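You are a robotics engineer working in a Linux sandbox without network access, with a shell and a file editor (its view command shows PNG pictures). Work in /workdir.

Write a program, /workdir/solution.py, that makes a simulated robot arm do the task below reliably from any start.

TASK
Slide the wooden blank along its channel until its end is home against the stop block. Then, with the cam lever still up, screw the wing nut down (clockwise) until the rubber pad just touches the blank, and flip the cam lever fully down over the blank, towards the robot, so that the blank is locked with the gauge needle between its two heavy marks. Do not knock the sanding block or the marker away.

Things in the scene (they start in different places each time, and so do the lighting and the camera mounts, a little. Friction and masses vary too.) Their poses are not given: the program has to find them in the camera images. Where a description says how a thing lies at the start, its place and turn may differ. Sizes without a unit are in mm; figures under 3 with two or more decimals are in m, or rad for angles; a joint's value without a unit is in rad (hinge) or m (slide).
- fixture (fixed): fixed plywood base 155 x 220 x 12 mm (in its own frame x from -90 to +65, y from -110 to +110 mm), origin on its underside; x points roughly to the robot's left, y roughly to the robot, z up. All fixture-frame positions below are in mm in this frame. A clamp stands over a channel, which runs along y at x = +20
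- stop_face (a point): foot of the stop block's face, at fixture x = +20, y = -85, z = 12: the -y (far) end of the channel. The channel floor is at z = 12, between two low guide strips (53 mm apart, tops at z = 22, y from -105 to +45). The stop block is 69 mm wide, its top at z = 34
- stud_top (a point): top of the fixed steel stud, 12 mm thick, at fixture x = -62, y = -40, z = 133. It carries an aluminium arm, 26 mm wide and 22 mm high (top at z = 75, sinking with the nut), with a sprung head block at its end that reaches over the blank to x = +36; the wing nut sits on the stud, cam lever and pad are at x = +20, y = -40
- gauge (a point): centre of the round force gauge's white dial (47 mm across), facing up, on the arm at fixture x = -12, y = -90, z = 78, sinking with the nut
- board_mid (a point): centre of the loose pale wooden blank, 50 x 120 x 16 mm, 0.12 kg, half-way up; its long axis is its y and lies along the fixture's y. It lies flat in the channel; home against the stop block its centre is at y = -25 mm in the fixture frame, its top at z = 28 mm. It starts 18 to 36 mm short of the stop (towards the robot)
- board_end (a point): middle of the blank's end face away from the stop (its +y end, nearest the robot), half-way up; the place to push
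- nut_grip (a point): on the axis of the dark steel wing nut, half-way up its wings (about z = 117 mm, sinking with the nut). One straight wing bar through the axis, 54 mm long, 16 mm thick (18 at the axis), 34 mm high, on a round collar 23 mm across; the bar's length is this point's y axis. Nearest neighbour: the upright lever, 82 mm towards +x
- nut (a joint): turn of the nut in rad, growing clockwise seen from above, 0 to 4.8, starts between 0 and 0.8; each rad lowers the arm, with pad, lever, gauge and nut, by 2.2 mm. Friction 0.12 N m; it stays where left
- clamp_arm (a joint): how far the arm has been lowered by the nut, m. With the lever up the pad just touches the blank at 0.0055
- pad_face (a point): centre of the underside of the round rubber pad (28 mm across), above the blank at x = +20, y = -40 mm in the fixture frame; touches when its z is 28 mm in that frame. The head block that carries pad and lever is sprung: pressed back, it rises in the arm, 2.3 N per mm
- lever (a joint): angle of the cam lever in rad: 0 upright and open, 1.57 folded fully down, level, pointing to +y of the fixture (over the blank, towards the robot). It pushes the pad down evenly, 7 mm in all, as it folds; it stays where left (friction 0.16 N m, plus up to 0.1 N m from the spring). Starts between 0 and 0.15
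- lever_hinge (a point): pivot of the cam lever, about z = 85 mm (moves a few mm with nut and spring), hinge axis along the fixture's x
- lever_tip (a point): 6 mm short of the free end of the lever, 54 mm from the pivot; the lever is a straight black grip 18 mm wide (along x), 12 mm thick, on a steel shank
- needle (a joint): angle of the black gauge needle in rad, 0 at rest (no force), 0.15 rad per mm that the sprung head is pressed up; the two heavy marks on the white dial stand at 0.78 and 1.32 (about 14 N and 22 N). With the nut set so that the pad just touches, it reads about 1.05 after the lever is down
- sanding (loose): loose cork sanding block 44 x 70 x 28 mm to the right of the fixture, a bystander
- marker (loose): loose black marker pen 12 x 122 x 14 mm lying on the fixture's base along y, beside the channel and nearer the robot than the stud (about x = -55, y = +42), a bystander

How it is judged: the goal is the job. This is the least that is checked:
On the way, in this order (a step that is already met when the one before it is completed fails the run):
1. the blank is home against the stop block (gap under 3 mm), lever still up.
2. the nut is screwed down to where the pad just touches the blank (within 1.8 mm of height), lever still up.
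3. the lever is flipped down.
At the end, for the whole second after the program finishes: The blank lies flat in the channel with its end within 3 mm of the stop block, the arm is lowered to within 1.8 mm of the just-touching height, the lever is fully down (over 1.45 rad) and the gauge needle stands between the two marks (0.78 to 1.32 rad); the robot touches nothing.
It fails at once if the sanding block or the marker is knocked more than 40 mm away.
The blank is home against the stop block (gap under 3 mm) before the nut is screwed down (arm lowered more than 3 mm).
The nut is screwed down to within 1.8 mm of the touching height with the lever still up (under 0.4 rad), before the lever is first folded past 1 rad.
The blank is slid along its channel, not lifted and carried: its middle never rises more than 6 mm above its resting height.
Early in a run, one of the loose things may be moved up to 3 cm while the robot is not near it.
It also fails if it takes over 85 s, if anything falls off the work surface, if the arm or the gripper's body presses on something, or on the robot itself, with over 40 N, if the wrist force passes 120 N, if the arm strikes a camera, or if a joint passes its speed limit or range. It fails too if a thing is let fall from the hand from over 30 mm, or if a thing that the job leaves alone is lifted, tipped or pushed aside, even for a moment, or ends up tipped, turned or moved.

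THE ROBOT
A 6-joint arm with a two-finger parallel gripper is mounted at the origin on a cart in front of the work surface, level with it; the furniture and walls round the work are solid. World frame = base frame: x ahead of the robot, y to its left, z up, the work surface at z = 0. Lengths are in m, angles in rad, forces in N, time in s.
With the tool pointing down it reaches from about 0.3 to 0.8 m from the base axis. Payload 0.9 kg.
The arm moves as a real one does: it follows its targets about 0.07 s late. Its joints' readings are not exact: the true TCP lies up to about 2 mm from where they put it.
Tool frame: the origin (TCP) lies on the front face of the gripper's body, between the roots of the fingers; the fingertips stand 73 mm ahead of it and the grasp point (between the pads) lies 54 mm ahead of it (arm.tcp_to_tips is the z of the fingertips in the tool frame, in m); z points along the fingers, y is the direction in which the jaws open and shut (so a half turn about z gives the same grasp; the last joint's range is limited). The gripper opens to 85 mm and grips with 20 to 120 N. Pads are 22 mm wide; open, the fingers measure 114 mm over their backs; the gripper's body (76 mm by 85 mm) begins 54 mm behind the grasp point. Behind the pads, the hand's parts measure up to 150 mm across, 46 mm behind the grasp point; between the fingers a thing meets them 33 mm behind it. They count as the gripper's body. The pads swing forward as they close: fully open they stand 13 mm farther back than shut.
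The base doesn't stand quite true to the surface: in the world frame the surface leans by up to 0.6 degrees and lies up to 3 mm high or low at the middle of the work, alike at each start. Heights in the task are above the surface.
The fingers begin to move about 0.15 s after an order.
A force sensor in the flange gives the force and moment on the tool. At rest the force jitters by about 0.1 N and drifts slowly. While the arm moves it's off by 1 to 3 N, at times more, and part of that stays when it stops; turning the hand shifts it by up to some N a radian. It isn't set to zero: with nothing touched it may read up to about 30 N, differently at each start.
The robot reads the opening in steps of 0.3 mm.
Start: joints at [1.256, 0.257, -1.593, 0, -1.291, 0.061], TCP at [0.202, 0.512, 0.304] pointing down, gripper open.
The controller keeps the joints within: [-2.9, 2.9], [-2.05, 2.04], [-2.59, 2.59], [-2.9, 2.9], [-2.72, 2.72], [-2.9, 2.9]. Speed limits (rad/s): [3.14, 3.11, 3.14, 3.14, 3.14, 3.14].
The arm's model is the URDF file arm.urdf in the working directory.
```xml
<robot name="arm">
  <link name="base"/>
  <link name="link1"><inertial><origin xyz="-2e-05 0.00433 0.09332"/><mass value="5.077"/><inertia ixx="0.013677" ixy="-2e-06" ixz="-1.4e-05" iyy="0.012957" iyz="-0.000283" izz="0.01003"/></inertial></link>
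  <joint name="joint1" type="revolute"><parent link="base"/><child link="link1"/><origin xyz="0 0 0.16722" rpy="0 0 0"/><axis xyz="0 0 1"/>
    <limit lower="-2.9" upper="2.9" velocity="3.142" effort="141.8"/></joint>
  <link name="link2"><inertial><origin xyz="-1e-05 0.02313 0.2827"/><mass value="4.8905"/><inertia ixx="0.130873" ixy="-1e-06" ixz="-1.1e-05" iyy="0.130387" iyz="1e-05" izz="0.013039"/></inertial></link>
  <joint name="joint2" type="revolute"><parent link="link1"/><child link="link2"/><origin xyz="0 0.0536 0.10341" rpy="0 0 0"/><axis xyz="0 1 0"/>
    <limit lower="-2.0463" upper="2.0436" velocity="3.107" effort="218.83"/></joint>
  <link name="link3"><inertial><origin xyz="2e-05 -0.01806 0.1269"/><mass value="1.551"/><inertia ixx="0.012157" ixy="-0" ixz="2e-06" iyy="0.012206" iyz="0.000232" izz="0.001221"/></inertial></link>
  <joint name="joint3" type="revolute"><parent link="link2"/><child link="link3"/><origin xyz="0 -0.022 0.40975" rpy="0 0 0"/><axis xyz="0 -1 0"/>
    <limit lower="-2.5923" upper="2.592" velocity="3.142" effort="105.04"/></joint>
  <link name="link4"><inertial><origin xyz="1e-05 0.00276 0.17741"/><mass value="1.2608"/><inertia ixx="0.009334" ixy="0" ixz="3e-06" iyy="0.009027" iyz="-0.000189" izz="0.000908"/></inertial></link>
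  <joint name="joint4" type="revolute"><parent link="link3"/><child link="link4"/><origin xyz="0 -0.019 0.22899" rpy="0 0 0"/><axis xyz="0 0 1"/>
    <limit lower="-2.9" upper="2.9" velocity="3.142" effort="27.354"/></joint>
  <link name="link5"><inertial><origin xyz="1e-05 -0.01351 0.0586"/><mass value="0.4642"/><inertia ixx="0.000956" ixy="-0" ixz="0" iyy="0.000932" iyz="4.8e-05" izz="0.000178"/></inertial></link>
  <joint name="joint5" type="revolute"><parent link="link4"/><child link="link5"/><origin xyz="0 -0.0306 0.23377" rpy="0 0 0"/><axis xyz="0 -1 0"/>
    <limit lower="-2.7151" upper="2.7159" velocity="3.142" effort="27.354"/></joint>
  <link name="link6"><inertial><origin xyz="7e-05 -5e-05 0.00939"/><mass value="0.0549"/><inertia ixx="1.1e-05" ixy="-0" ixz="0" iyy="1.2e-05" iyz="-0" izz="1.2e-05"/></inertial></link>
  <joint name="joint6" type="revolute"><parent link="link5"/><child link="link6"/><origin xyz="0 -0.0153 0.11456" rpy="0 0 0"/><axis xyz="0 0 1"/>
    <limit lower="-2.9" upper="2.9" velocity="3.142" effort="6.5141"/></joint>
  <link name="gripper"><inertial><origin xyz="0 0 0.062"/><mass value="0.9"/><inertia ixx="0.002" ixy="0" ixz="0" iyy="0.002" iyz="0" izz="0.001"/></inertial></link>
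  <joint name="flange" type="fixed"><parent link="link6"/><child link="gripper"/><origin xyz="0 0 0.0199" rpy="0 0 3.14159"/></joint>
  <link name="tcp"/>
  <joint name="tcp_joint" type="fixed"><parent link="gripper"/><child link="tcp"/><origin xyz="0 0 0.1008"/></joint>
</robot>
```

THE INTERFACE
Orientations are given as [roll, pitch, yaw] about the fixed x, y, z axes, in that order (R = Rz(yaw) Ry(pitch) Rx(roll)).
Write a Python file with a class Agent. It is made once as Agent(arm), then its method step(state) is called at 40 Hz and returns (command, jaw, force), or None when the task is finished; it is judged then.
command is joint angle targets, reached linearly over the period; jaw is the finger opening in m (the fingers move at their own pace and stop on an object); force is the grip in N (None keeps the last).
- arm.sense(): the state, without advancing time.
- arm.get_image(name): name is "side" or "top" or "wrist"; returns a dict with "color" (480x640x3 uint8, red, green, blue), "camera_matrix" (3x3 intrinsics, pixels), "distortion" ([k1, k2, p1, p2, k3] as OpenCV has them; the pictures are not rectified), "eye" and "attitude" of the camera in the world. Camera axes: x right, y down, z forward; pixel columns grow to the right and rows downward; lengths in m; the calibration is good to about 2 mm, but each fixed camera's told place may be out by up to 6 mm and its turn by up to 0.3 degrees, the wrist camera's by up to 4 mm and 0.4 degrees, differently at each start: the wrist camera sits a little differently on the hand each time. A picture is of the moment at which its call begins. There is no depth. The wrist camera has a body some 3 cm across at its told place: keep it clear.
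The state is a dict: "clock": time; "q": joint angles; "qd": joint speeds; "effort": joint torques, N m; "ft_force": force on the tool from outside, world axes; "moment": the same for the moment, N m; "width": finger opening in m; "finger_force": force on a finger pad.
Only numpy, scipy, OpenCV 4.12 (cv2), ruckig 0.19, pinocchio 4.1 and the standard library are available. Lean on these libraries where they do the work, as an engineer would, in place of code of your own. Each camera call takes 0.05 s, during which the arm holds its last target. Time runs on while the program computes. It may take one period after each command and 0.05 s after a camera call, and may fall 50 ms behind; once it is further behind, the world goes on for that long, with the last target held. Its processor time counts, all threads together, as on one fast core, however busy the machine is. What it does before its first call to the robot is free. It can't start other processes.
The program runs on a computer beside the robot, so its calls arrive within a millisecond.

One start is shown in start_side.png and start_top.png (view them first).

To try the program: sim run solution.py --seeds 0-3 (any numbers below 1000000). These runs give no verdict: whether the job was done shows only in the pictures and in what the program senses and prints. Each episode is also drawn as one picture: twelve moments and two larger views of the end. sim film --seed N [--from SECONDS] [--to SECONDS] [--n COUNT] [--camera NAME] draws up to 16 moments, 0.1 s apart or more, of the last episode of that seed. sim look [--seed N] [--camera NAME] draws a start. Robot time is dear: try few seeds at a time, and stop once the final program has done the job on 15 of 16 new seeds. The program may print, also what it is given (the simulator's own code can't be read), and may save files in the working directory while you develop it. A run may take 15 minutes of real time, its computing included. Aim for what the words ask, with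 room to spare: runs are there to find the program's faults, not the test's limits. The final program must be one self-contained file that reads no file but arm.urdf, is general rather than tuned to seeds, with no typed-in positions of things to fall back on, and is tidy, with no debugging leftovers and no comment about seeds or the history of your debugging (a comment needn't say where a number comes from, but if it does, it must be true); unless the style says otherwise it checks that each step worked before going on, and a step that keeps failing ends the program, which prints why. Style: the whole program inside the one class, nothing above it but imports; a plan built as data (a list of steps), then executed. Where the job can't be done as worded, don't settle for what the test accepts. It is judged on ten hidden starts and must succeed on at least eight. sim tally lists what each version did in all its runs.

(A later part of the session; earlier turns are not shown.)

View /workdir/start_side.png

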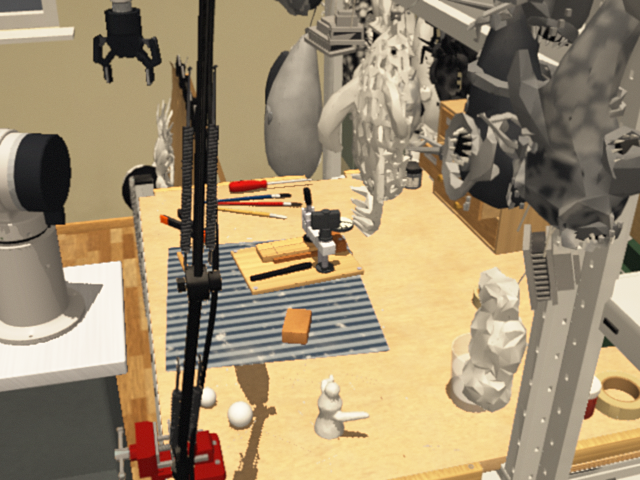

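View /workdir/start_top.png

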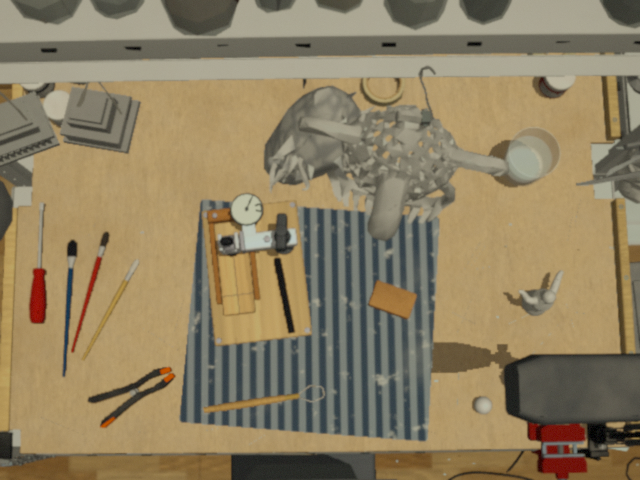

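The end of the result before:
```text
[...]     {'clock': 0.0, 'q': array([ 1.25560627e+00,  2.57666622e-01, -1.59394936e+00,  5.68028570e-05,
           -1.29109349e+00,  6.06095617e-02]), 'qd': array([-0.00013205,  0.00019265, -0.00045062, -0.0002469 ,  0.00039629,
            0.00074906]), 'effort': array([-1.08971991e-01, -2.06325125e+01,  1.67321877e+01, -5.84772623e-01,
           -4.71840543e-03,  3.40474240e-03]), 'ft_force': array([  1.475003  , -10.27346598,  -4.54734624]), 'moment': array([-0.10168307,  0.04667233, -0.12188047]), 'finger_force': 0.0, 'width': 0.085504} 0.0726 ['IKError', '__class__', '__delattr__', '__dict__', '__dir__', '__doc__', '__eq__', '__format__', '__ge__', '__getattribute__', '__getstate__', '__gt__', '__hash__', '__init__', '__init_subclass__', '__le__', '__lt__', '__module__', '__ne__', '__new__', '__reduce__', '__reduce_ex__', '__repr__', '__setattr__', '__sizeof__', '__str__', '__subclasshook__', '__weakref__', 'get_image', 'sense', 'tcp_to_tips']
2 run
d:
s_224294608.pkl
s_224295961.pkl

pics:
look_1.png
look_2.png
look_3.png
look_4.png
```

```bash
cd /workdir; cat > k.py <<'E'
import numpy as np, pinocchio as pin, pickle, glob, cv2
from scipy.spatial.transform import Rotation as Ro
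np.set_printoptions(precision=4,suppress=True,linewidth=150)
m=pin.buildModelFromUrdf('arm.urdf');dd=m.createData();f=m.getFrameId('tcp')
def fk(q):
    pin.framesForwardKinematics(m,dd,np.array(q));return dd.oMf[f].homogeneous.copy()
def cam(im):
    T=np.eye(4);T[:3,:3]=Ro.from_euler('xyz',im['attitude']).as_matrix();T[:3,3]=im['eye'];return T
def ray(im,u,v,z):
    n=cv2.undistortPoints(np.array([[[u,v]]],float),im['camera_matrix'],im['distortion'])[0,0]
    T=cam(im);d=T[:3,:3]@[n[0],n[1],1];return T[:3,3]+d*(z-T[2,3])/d[2]
E
python3 -c "
from k import *
fs=sorted(glob.glob('d/s_*'))
d=pickle.load(open(fs[0],'rb'))
T=fk(d['st']['q']);print(T);print(np.linalg.inv(T)@cam(d['wrist']))
for p in [(247,209,.078),(282,232,.13),(228,242,.13),(215,345,.012),(311,335,.012)]: print(ray(d['top'],*p))
# hanging props: rays
def tri(a,b):
    A=[];B=[]
    for im,(u,v) in ((d['top'],a),(d['side'],b)):
        o=cam(im)[:3,3];r=ray(im,u,v,0)-o;r/=np.linalg.norm(r);P=np.eye(3)-np.outer(r,r);A.append(P);B.append(P@o)
    x=np.linalg.lstsq(np.vstack(A),np.hstack(B),rcond=None);return x[0],x[1]**.5
print(tri((383,235),(325,130)));print(tri((275,160),(268,130)));print(tri((290,180),(295,175)));print(tri((420,215),(360,228)));print(tri((350,195),(360,228)))
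a=cv2.resize(d['top']['color'][170:370,160:360,::-1],None,fx=4,fy=4,interpolation=cv2.INTER_CUBIC)
b=cv2.resize(d['side']['color'][110:310,210:410,::-1],None,fx=4,fy=4,interpolation=cv2.INTER_CUBIC)
cv2.imwrite('m.png',np.hstack([a,b]))
"
```

View /workdir/m.png

```text
[[ 0.367   0.9302 -0.0004  0.2018]
 [ 0.9302 -0.367  -0.001   0.5114]
 [-0.0011  0.     -1.      0.3033]
 [ 0.      0.      0.      1.    ]]
[[ 0.0002 -0.9525 -0.3046  0.0783]
 [ 1.      0.0003 -0.0001 -0.0132]
 [ 0.0002 -0.3046  0.9525 -0.0691]
 [ 0.      0.      0.      1.    ]]
[0.5486 0.0705 0.078 ]
[0.5055 0.0171 0.13  ]
[0.4924 0.095  0.13  ]
[0.3467 0.1267 0.012 ]
[ 0.3594 -0.0226  0.012 ]
(array([ 0.4873, -0.1143,  0.3253]), array([0.0214]))
(array([0.509 , 0.0273, 0.2889]), array([0.0935]))
(array([0.5252, 0.0089, 0.2011]), array([0.0591]))
(array([ 0.5285, -0.1784,  0.183 ]), array([0.0146]))
(array([ 0.565 , -0.0841,  0.1254]), array([0.0093]))
```

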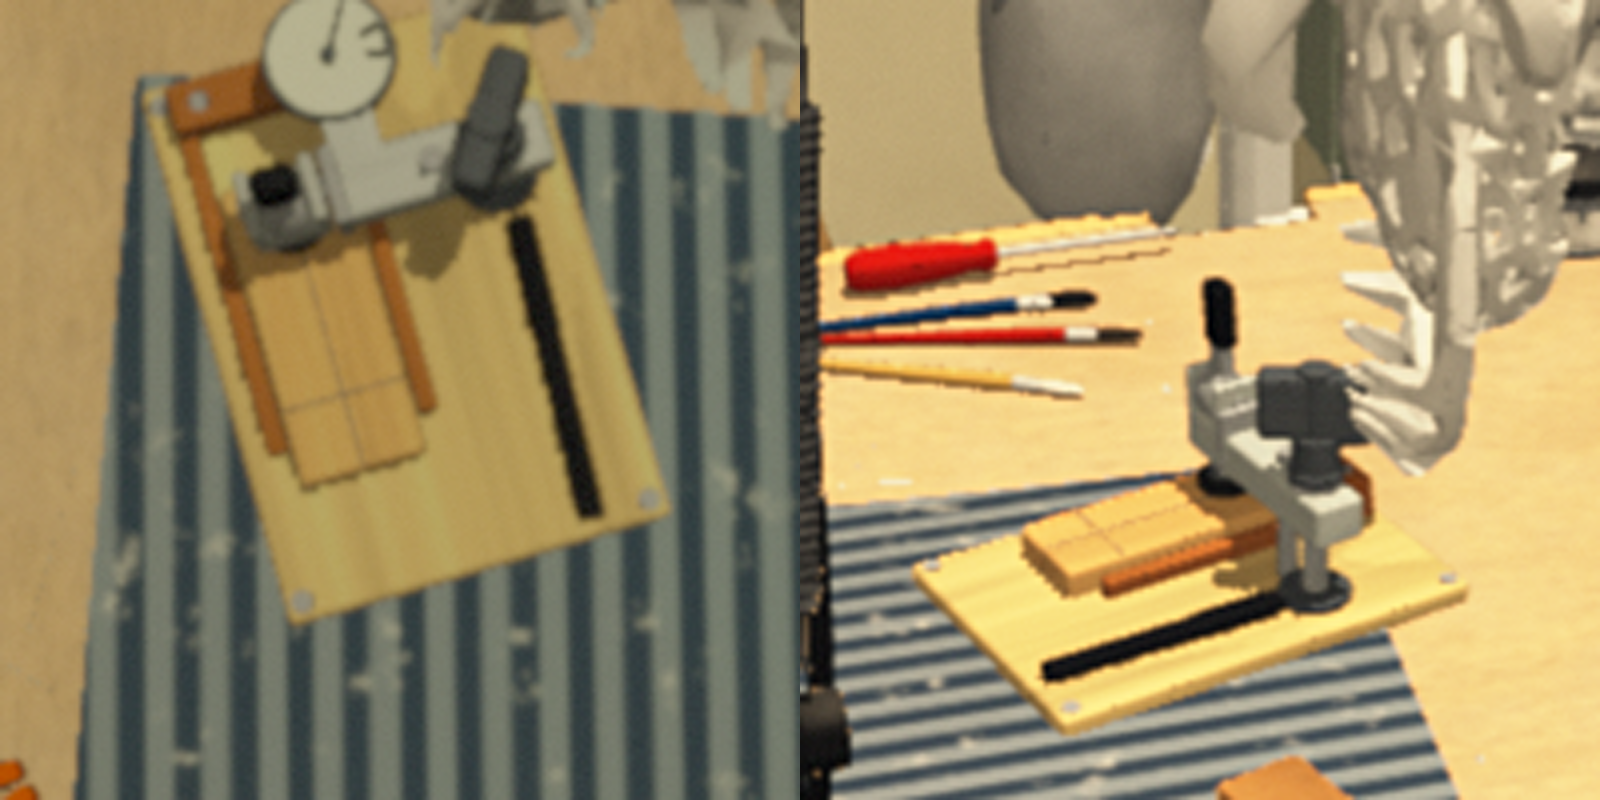

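```bash
cd /workdir; cat > core.txt <<'E'
import numpy as np, pickle, time, pinocchio as pin
from scipy.spatial.transform import Rotation as Ro
class Agent:
    def __init__(s,arm):
        s.arm=arm;s.m=pin.buildModelFromUrdf('arm.urdf');s.d=s.m.createData();s.f=s.m.getFrameId('tcp');s.g=None;s.jaw=0.085;s.log=[]
    def fk(s,q):
        pin.framesForwardKinematics(s.m,s.d,q);return s.d.oMf[s.f].copy()
    def ik(s,T,q):
        q=q.copy()
        for i in range(60):
            e=pin.log6(s.fk(q).actInv(T)).vector
            if np.linalg.norm(e)<1e-6:break
            J=pin.computeFrameJacobian(s.m,s.d,q,s.f);dq=np.linalg.solve(J.T@J+1e-6*np.eye(6),J.T@e);q+=dq*min(1,.3/abs(dq).max())
        return q
    def go(s,p,phi,tilt=(0,0),t=2):
        R=(Ro.from_rotvec(np.radians([*tilt,0]))*Ro.from_euler('xyz',[180,0,phi],degrees=True)).as_matrix()
        g=np.array([np.arctan2(p[1],p[0]),.25,-1.6,0,-1.3,np.arctan2(p[1],p[0])-np.radians(phi)])
        q1=s.ik(pin.SE3(R,np.array(p,float)),g);q0=s.q.copy();n=int(t*40);print(q1.round(2))
        for i in range(1,n+1):
            u=i/n;s.q=q0+(q1-q0)*u**3*(10-15*u+6*u*u);yield
        for i in range(12):yield
    def snap(s,*n):
        for k in n:
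            im=s.arm.get_image(k);im['q']=s.st['q'];im['name']=k;s.log.append(im)
    def step(s,st):
        s.st=st
        if s.g is None:s.q=st['q'].copy();s.g=s.run()
        try:next(s.g)
        except StopIteration:
            pickle.dump(s.log,open('d/%s_%.4f.pkl'%(s.tag,s.log[0]['eye'][0]),'wb'));print(s.log[0]['eye'][0]);return None
        return s.q,s.jaw,None
E
cat core.txt > p1.py; cat >> p1.py <<'E'
    tag='a'
    def run(s):
        s.snap('top','side')
        yield from s.go([.42,.08,.28],90,t=2.5);s.snap('wrist','side')
        yield from s.go([.42,.08,.28],150);s.snap('wrist')
        yield from s.go([.38,.07,.28],30);s.snap('wrist')
        s.jaw=0
        yield from s.go([.45,.12,.25],90);s.snap('wrist','side')
        yield from s.go([.45,.22,.25],90,(-45,0));s.snap('wrist')
        yield from s.go([.55,.25,.25],90,(-45,0));s.snap('wrist')
        yield from s.go([.40,.12,.25],140,(-35,-35));s.snap('wrist')
E
sim run p1.py --seeds 2; ls d pics
```

```text
seed 2: ran (18.56 s, 0.11 s of it while the program computed)
  peaks (forces smoothed over 0.04 s; joint_speed as a share of its limit): {'wrist_N': 0.59, 'joint_speed': 0.6}
  printed:
    [ 0.27 -0.01 -1.95 -0.   -1.21 -1.3 ]
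    [ 0.27 -0.01 -1.95 -0.   -1.21 -2.35]
    [ 0.27 -0.12 -2.05 -0.   -1.21 -0.26]
    [ 0.33  0.11 -1.89  0.   -1.14 -1.24]
    [ 0.75  0.47 -1.65 -0.54 -1.62 -0.67]
    [ 0.69  0.68 -1.32 -0.58 -1.68 -0.78]
    [ 0.77 -0.01 -2.31 -1.01 -1.11 -1.07]
    0.31618669896028717
seed 2 drawn, picture: /workdir/pics/film_3_2.png
1 run
d:
a_0.3162.pkl
s_224294608.pkl
s_224295961.pkl

pics:
film_3_2.png
look_1.png
look_2.png
look_3.png
look_4.png
```

```bash
cd /workdir; python3 -c "
from k import *
L=pickle.load(open(glob.glob('d/a_*')[0],'rb'))
I=[i['color'][:,:,::-1] for i in L]
cv2.imwrite('m.png',np.vstack([np.hstack([I[2],I[4]]),np.hstack([I[5],I[6]])]))
cv2.imwrite('m2.png',np.vstack([np.hstack([I[8],I[9]]),np.hstack([I[10],I[7]])]))
"
```

View /workdir/m.png

View /workdir/m2.png

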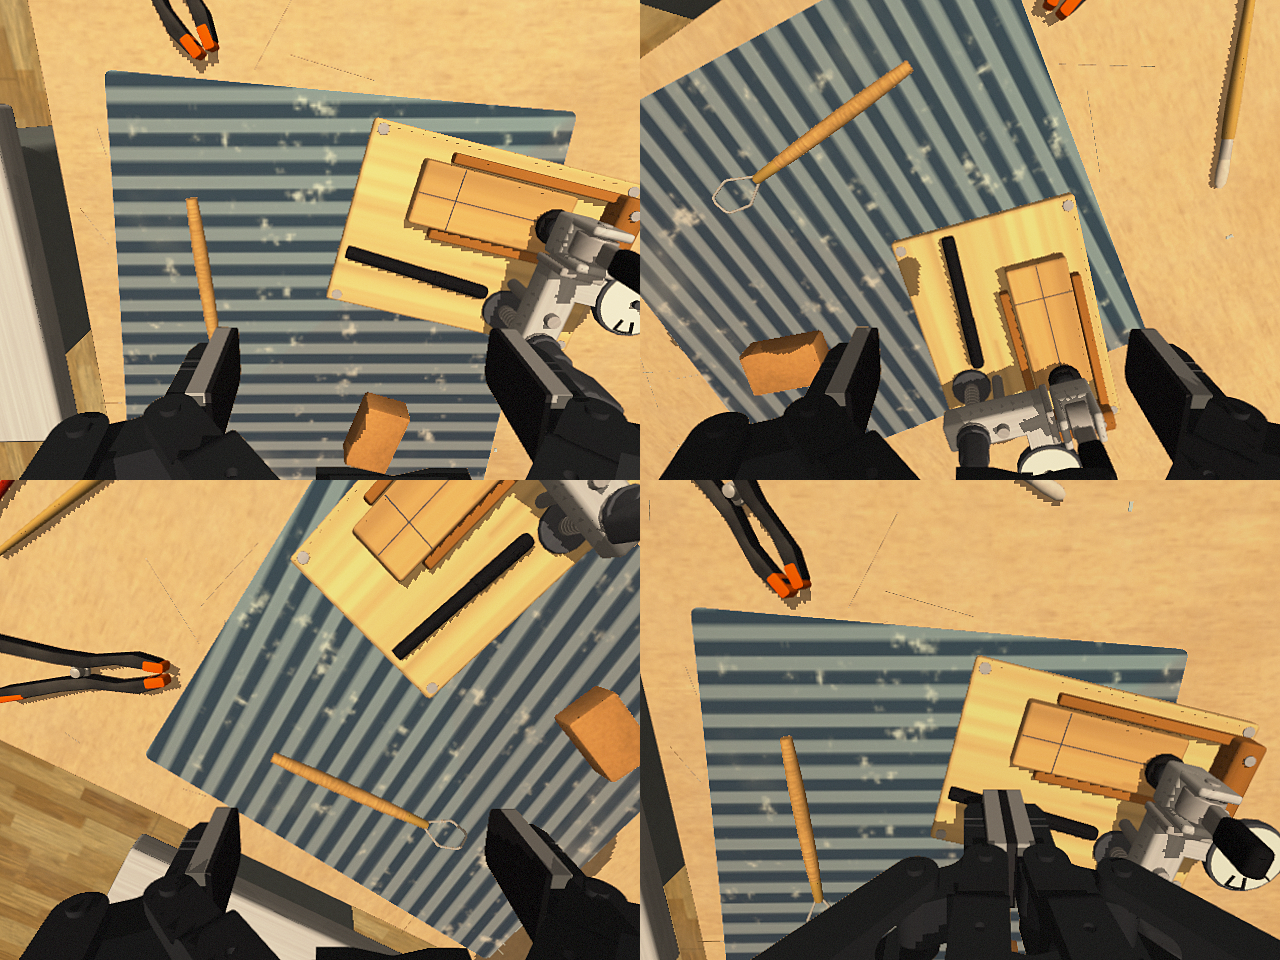

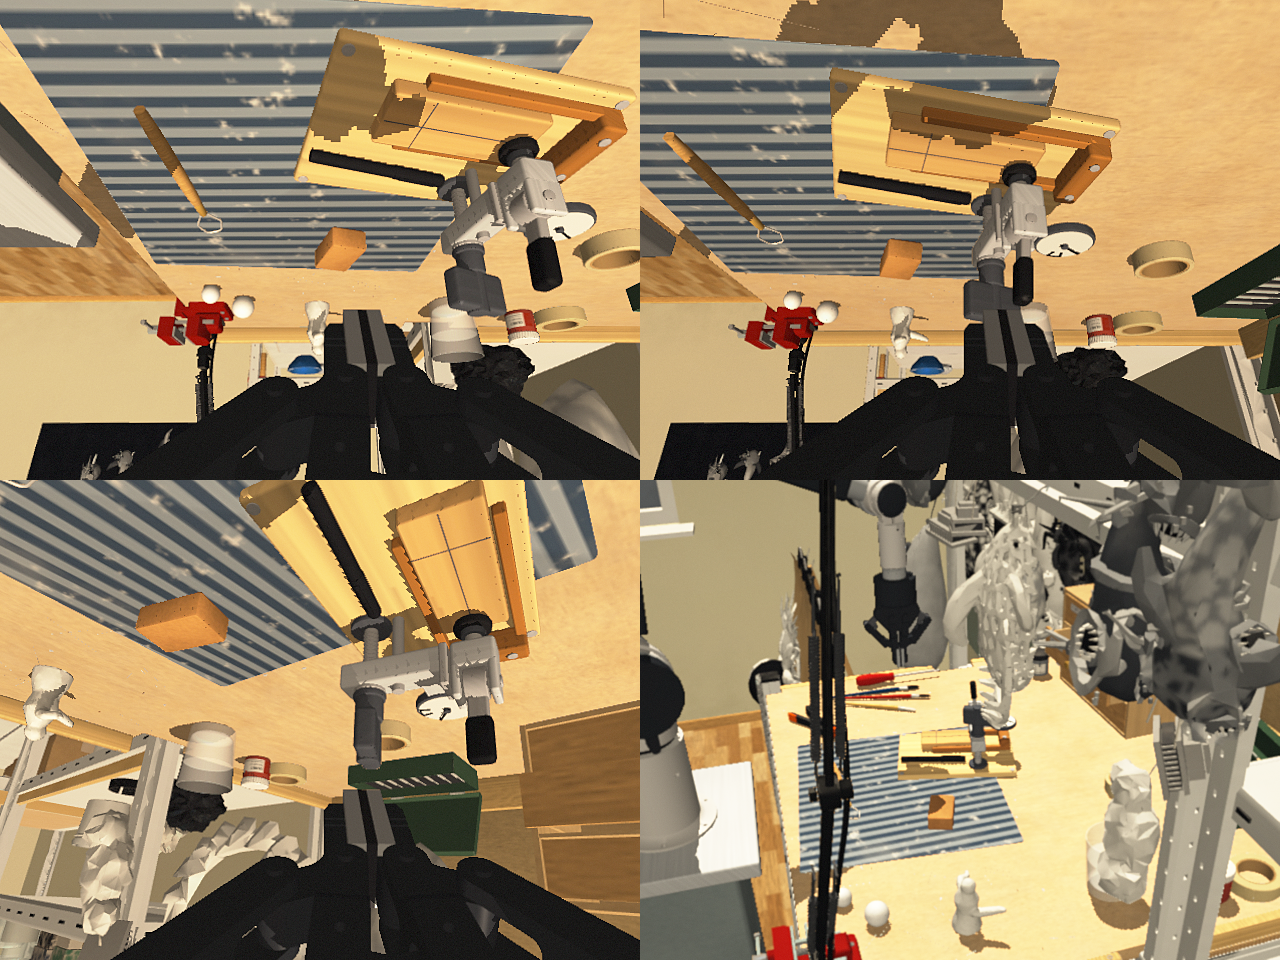

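```bash
cd /workdir; cat > o.py <<'E'
from k import *
from scipy.optimize import least_squares
L=pickle.load(open(glob.glob('d/a_*')[0],'rb'))
def proj(im,P):
    T=np.linalg.inv(cam(im));return cv2.projectPoints(np.array(P,float),cv2.Rodrigues(T[:3,:3])[0],T[:3,3],im['camera_matrix'],im['distortion'])[0][:,0]
def W(x,P): return Ro.from_euler('z',x[3]).apply(np.array(P)/1e3)+x[:3]
obs=[(2,(377,117),(65,110,12)),(2,(327,296),(-90,110,12)),(6,(337,176),(65,110,12)),(6,(627,247),(65,-110,12)),(4,(434,194),(65,110,12)),(4,(252,242),(-90,110,12))]
r=least_squares(lambda x:np.hstack([proj(L[i],W(x,[p]))[0]-u for i,u,p in obs]),[.5,.05,0,1.4]);print(r.x,r.fun);x=r.x
B=[(-90,65,-110,110,0,12),(-14.5,-6.5,-105,45,12,22),(46.5,54.5,-105,45,12,22),(-14.5,54.5,-105,-85,12,34),(-75,36,-53,-27,53,75),(11,29,-46,-34,85,145),(-70,-54,-67,-13,100,134)]
out=[]
for i,(u0,v0) in ((6,(280,160)),(8,(290,10)),(9,(170,40)),(10,(230,0))):
    im=L[i];I=cv2.resize(im['color'][:,:,::-1],None,fx=2.5,fy=2.5,interpolation=cv2.INTER_CUBIC)
    for b in B:
        C=np.array([(b[a],b[2+c],b[4+e]) for a in(0,1) for c in(0,1) for e in(0,1)]);p=(proj(im,W(x,C))+.5)*2.5-.5
        for a in range(8):
            for k in (1,2,4):
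                if not a&k: cv2.line(I,tuple(p[a].round().astype(int)),tuple(p[a|k].round().astype(int)),(255,0,0),1)
    out.append(I[int(v0*2.5):int(v0*2.5)+780,int(u0*2.5):int(u0*2.5)+870])
cv2.imwrite('m.png',np.vstack([np.hstack(out[:2]),np.hstack(out[2:])]))
E
python3 o.py
```

View /workdir/m.png

```text
[0.5404 0.0607 0.0017 1.321 ] [ 0.9092 -3.1484 -1.2421  1.0287  1.9461 -2.5383 -1.6966 -0.7925 -0.8383  0.5311 -4.5212  2.7014]
```

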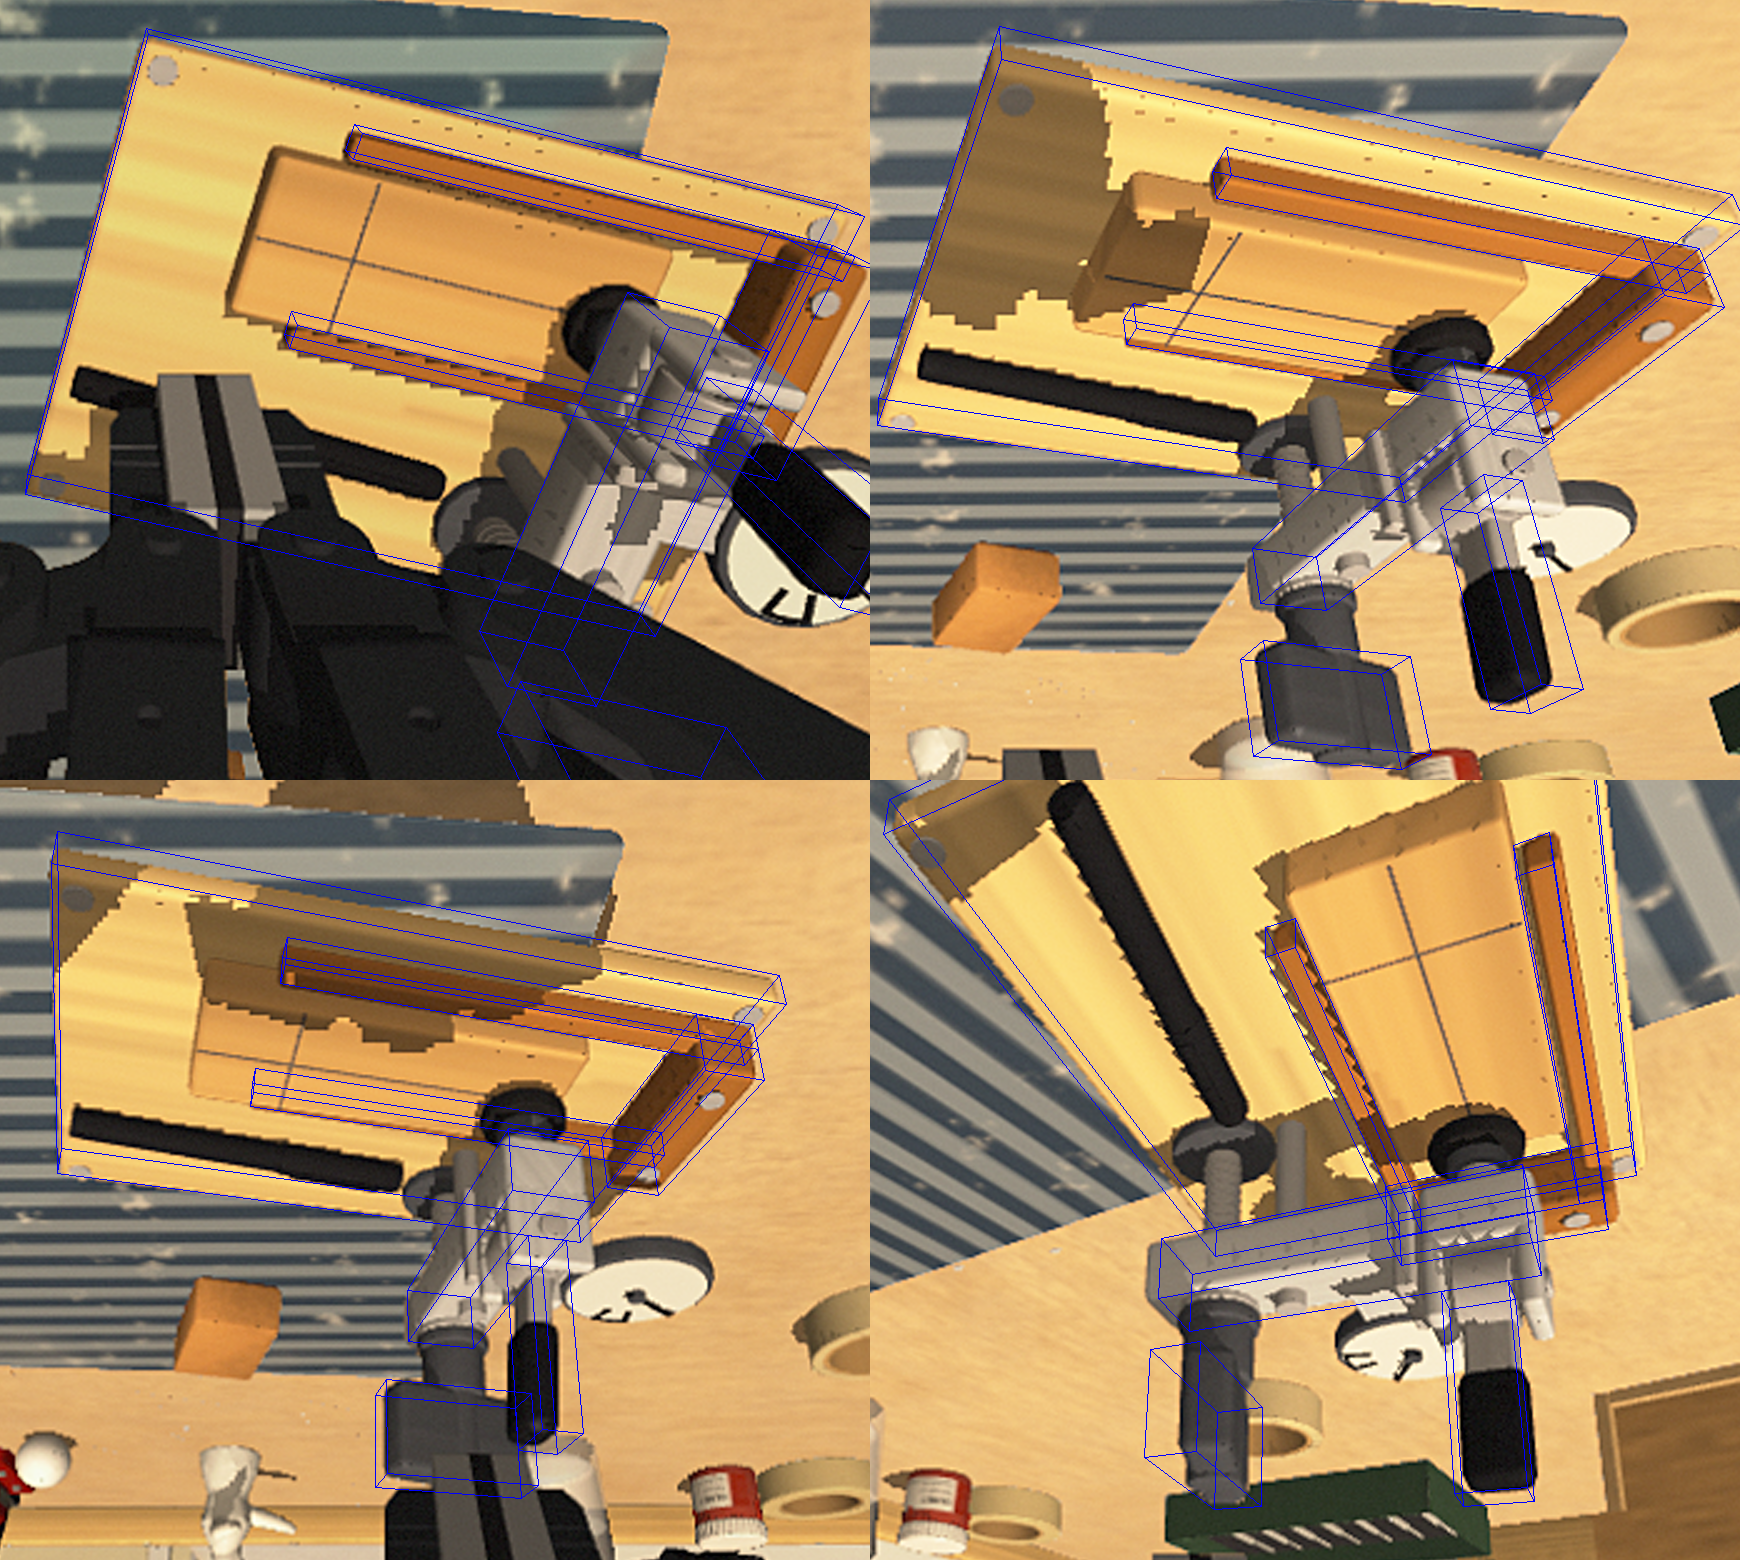

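```bash
cd /workdir; for s in 4 5 6 7 8 9 10 11 12 13 14 15; do sim look --seed $s --camera top >/dev/null; done; ls pics
cat > c.py <<'E'
from k import *
import time
L=pickle.load(open(glob.glob('d/a_*')[0],'rb'))
def proj(im,P):
    T=np.linalg.inv(cam(im));return cv2.projectPoints(np.array(P,float),cv2.Rodrigues(T[:3,:3])[0],T[:3,3],im['camera_matrix'],im['distortion'])[0][:,0]
def chroma(c):
    l=np.log(c.astype(np.float32)+12);return np.dstack([l[...,0]-l[...,2],2*(l[...,0]-l[...,1])])
P=[((-90,65,-110,110,12),(.7,.3)),((-5,45,-60,60,28),(.9,.55)),((-14.5,-6.5,-105,45,22),(1.2,.95)),((46.5,54.5,-105,45,22),(1.2,.95)),((-14.5,54.5,-105,-85,34),(1.2,.95)),((-77,36,-54,-26,75),(.1,.1)),((-33,9,-111,-69,78),(.1,.1)),((-20,-4,-70,-50,75),(.1,.1))]
def coarse(im):
    xs=np.arange(.15,.9,.002);ys=np.arange(-.4,.45,.002);X,Y=np.meshgrid(xs,ys)
    uv=proj(im,np.c_[X.ravel(),Y.ravel(),np.full(X.size,.012)]).reshape(*X.shape,2).astype(np.float32)
    O=cv2.remap(chroma(im['color']),uv,None,cv2.INTER_LINEAR,borderMode=cv2.BORDER_REPLICATE)
    lean=(np.array([.5,.05])-im['eye'][:2])/im['eye'][2];best=[]
    for yaw in np.radians(np.arange(50,131,2.5)):
        T=np.zeros((141,141,2),np.float32);M=np.zeros((141,141),np.uint8);R=np.array([[np.cos(yaw),-np.sin(yaw)],[np.sin(yaw),np.cos(yaw)]])
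        for (a,b,c,d,z),col in P:
            p=((np.array([(a,c),(b,c),(b,d),(a,d)])@R.T+lean*(z-12))/2+70)*16;p=p.round().astype(np.int32)
            cv2.fillConvexPoly(T,p,col,shift=4);cv2.fillConvexPoly(M,p,1,shift=4)
        S=np.nan_to_num(cv2.matchTemplate(O,T,cv2.TM_CCOEFF_NORMED,mask=M),posinf=0);_,v,_,(i,j)=cv2.minMaxLoc(S)
        cv2.circle(S,(i,j),15,0,-1);best.append((v,xs[i+70],ys[j+70],yaw,S.max()))
    return max(best)
out=[]
for n in [1,2,3]+list(range(5,17)):
    im=dict(L[0]);im['color']=cv2.imread(f'pics/look_{n}.png')[:,:,::-1];t=time.time();r=coarse(im);print(np.array(r),time.time()-t)
    I=im['color'][:,:,::-1].copy()
    for (a,b,c,d,z),col in P[:5]:
        cv2.polylines(I,[proj(im,Ro.from_euler('z',r[3]).apply(np.array([(a,c,z),(b,c,z),(b,d,z),(a,d,z)])/1e3)+[r[1],r[2],0]).round().astype(np.int32)],True,(255,0,0))
    out.append(cv2.resize(I[130:390,150:410],None,fx=1.4,fy=1.4))
cv2.imwrite('m.png',np.vstack([np.hstack(out[i:i+5]) for i in (0,5,10)]))
E
python3 c.py
cat core.txt > p1.py; cat >> p1.py <<'E'
    tag='b'
    def run(s):
        s.snap('top','side')
        yield from s.go([.42,.22,.33],90,(-75,0),t=2.5);s.snap('wrist')
        yield from s.go([.42,.22,.40],90,(-110,0),t=1.5);s.snap('wrist')
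        yield from s.go([.55,.22,.40],90,(-110,0),t=1.5);s.snap('wrist')
        yield from s.go([.55,.22,.33],90,(-75,0),t=1.5);s.snap('wrist')
E
sim run p1.py --seeds 2
python3 -c "
from k import *
L=pickle.load(open(glob.glob('d/b_*')[0],'rb'))
I=[i['color'][:,:,::-1] for i in L]
cv2.imwrite('m2.png',np.vstack([np.hstack([I[2],I[5]]),np.hstack([I[3],I[4]])]))
"
```

View /workdir/m.png

View /workdir/m2.png

```text
film_3_2.png
look_1.png
look_10.png
look_11.png
look_12.png
look_13.png
look_14.png
look_15.png
look_16.png
look_2.png
look_3.png
look_4.png
look_5.png
look_6.png
look_7.png
look_8.png
look_9.png
[0.8334 0.52   0.076  1.8326 0.3327] 3.907311201095581
[0.8088 0.544  0.062  1.3526 0.3931] 7.050137996673584
[0.8007 0.52   0.056  1.6144 0.3928] 5.558056354522705
[0.7454 0.552  0.056  1.309  0.4308] 8.7706618309021
[0.7838 0.556  0.138  1.4399 0.3559] 8.973707437515259
[0.601  0.558  0.008  1.4399 0.3494] 6.877866983413696
[0.8016 0.574  0.146  1.3963 0.3602] 5.826366662979126
[0.8069 0.472  0.136  1.7453 0.4404] 5.224226474761963
[0.8    0.526  0.076  1.7017 0.4019] 4.918745994567871
[0.6991 0.534  0.036  1.3526 0.3554] 4.002286434173584
[0.8008 0.504  0.104  1.2654 0.3698] 4.6385657787323
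[0.8273 0.538  0.104  1.309  0.3761] 5.315072774887085
[0.7866 0.546  0.15   1.4399 0.3391] 4.359734296798706
[0.8129 0.526  0.108  1.789  0.4152] 4.680675029754639
[0.7928 0.52   0.058  1.309  0.3831] 4.608268976211548
seed 2: stopped at 5.81 s: the arm or the gripper's body pressed on something with over 40 N (gripper body on hung_rail_c1) (5.81 s)
  peaks (forces smoothed over 0.04 s; joint_speed as a share of its limit): {'wrist_N': 40.36, 'joint_speed': 0.19}
  printed:
    [ 0.85  0.54 -1.62 -0.8  -2.05 -0.66]
    [ 0.81  0.63 -1.69 -1.25 -2.39 -0.83]
    [ 0.66  0.82 -1.36 -1.5  -2.3  -1.05]
seed 2 drawn, picture: /workdir/pics/film_4_2.png
1 run
Traceback (most recent call last):
  File "<string>", line 3, in <module>
    L=pickle.load(open(glob.glob('d/b_*')[0],'rb'))
                       ~~~~~~~~~~~~~~~~~~^^^
IndexError: list index out of range
```

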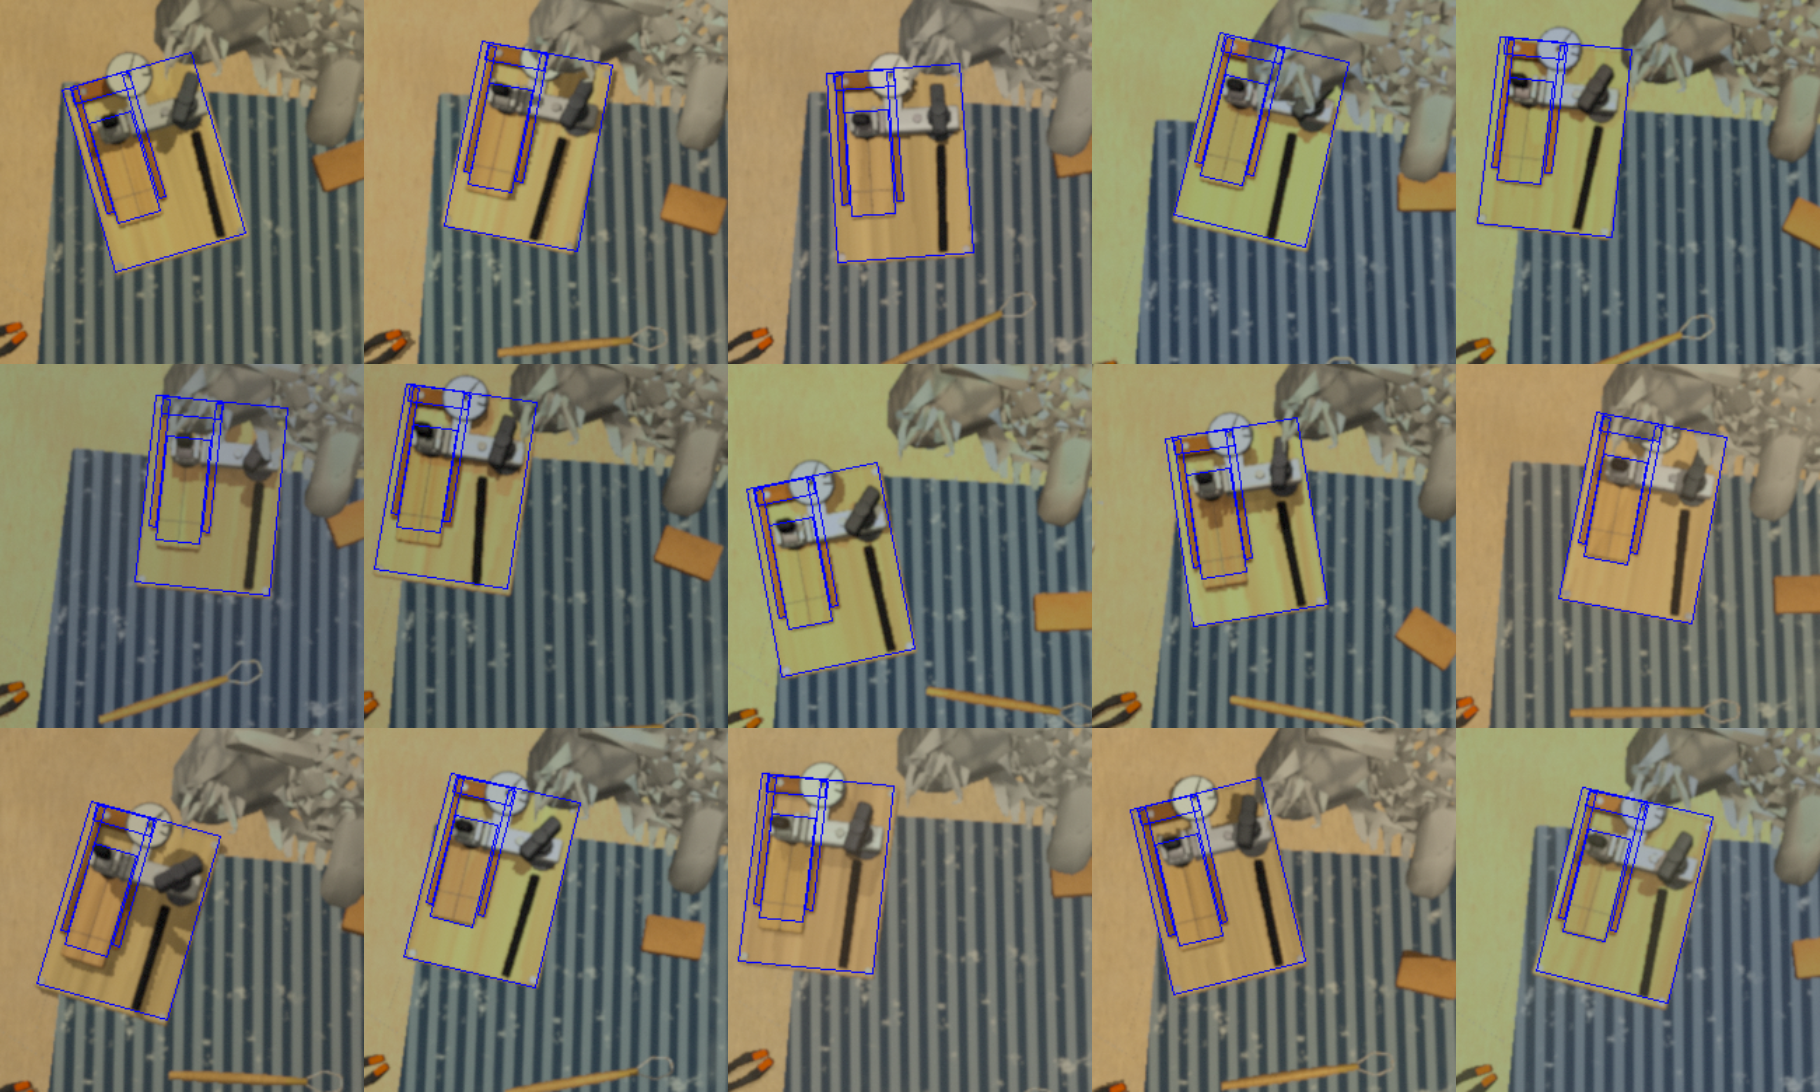

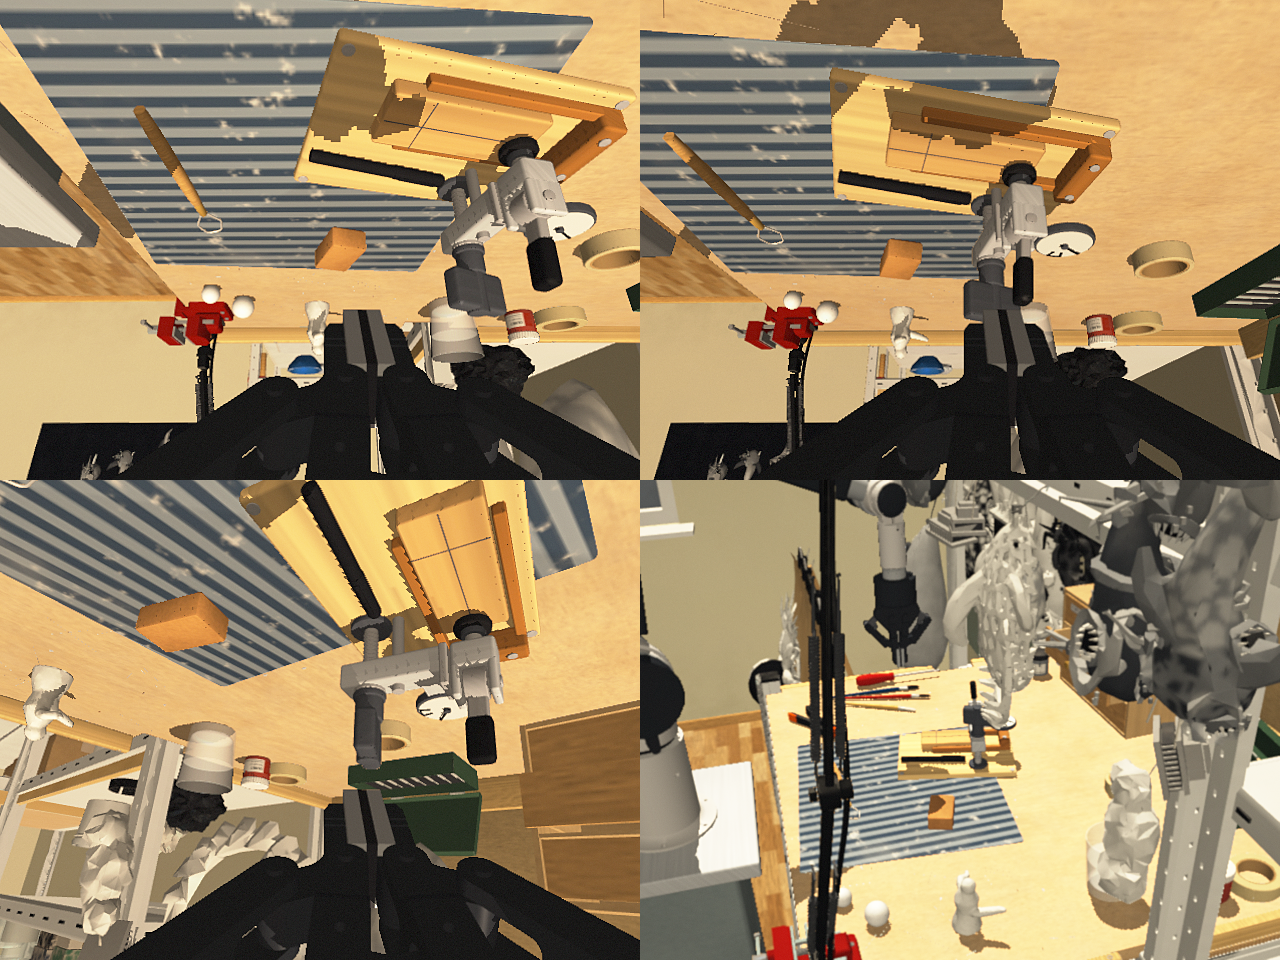

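```bash
cd /workdir; cat core.txt > p1.py; cat >> p1.py <<'E'
    tag='b'
    def run(s):
        s.snap('top','side')
        yield from s.go([.42,.22,.33],90,(-75,0),t=2.);s.snap('wrist')
        yield from s.go([.42,.22,.40],90,(-110,0),t=1.);s.snap('wrist')
        yield from s.go([.33,.30,.40],90,(-110,0),t=1.);s.snap('wrist')
        yield from s.go([.36,.22,.30],90,(-110,0),t=1.);s.snap('wrist')
        yield from s.go([.36,.15,.33],0,(0,-50),t=2.);s.snap('wrist')
        yield from s.go([.38,.15,.33],0,(0,-80),t=1.5);s.snap('wrist')
        yield from s.go([.38,.0,.33],0,(0,-80),t=1.5);s.snap('wrist')
E
python3 - <<'E'
import sys;sys.path.insert(0,'/workdir')
import os;os.chdir('/workdir')
import p1,numpy as np
a=p1.Agent(None);a.q=np.array([1.256,.257,-1.593,0,-1.291,.061]);a.snap=lambda *n:None
for _ in a.run():pass
E
```

View /workdir/pics/film_4_2.png

```text
[ 0.85  0.54 -1.62 -0.8  -2.05 -0.66]
[ 0.81  0.63 -1.69 -1.25 -2.39 -0.83]
[ 1.02  0.64 -1.66 -1.05 -2.54 -0.76]
[ 0.91  0.73 -1.8  -0.95 -2.36 -0.52]
[ 0.76 -0.53 -2.5  -0.94 -0.71  1.35]
[ 0.6  -0.42 -2.7  -2.19 -0.76  2.46]
[ 0.16 -0.79 -2.87 -0.85  0.02  0.93]
```

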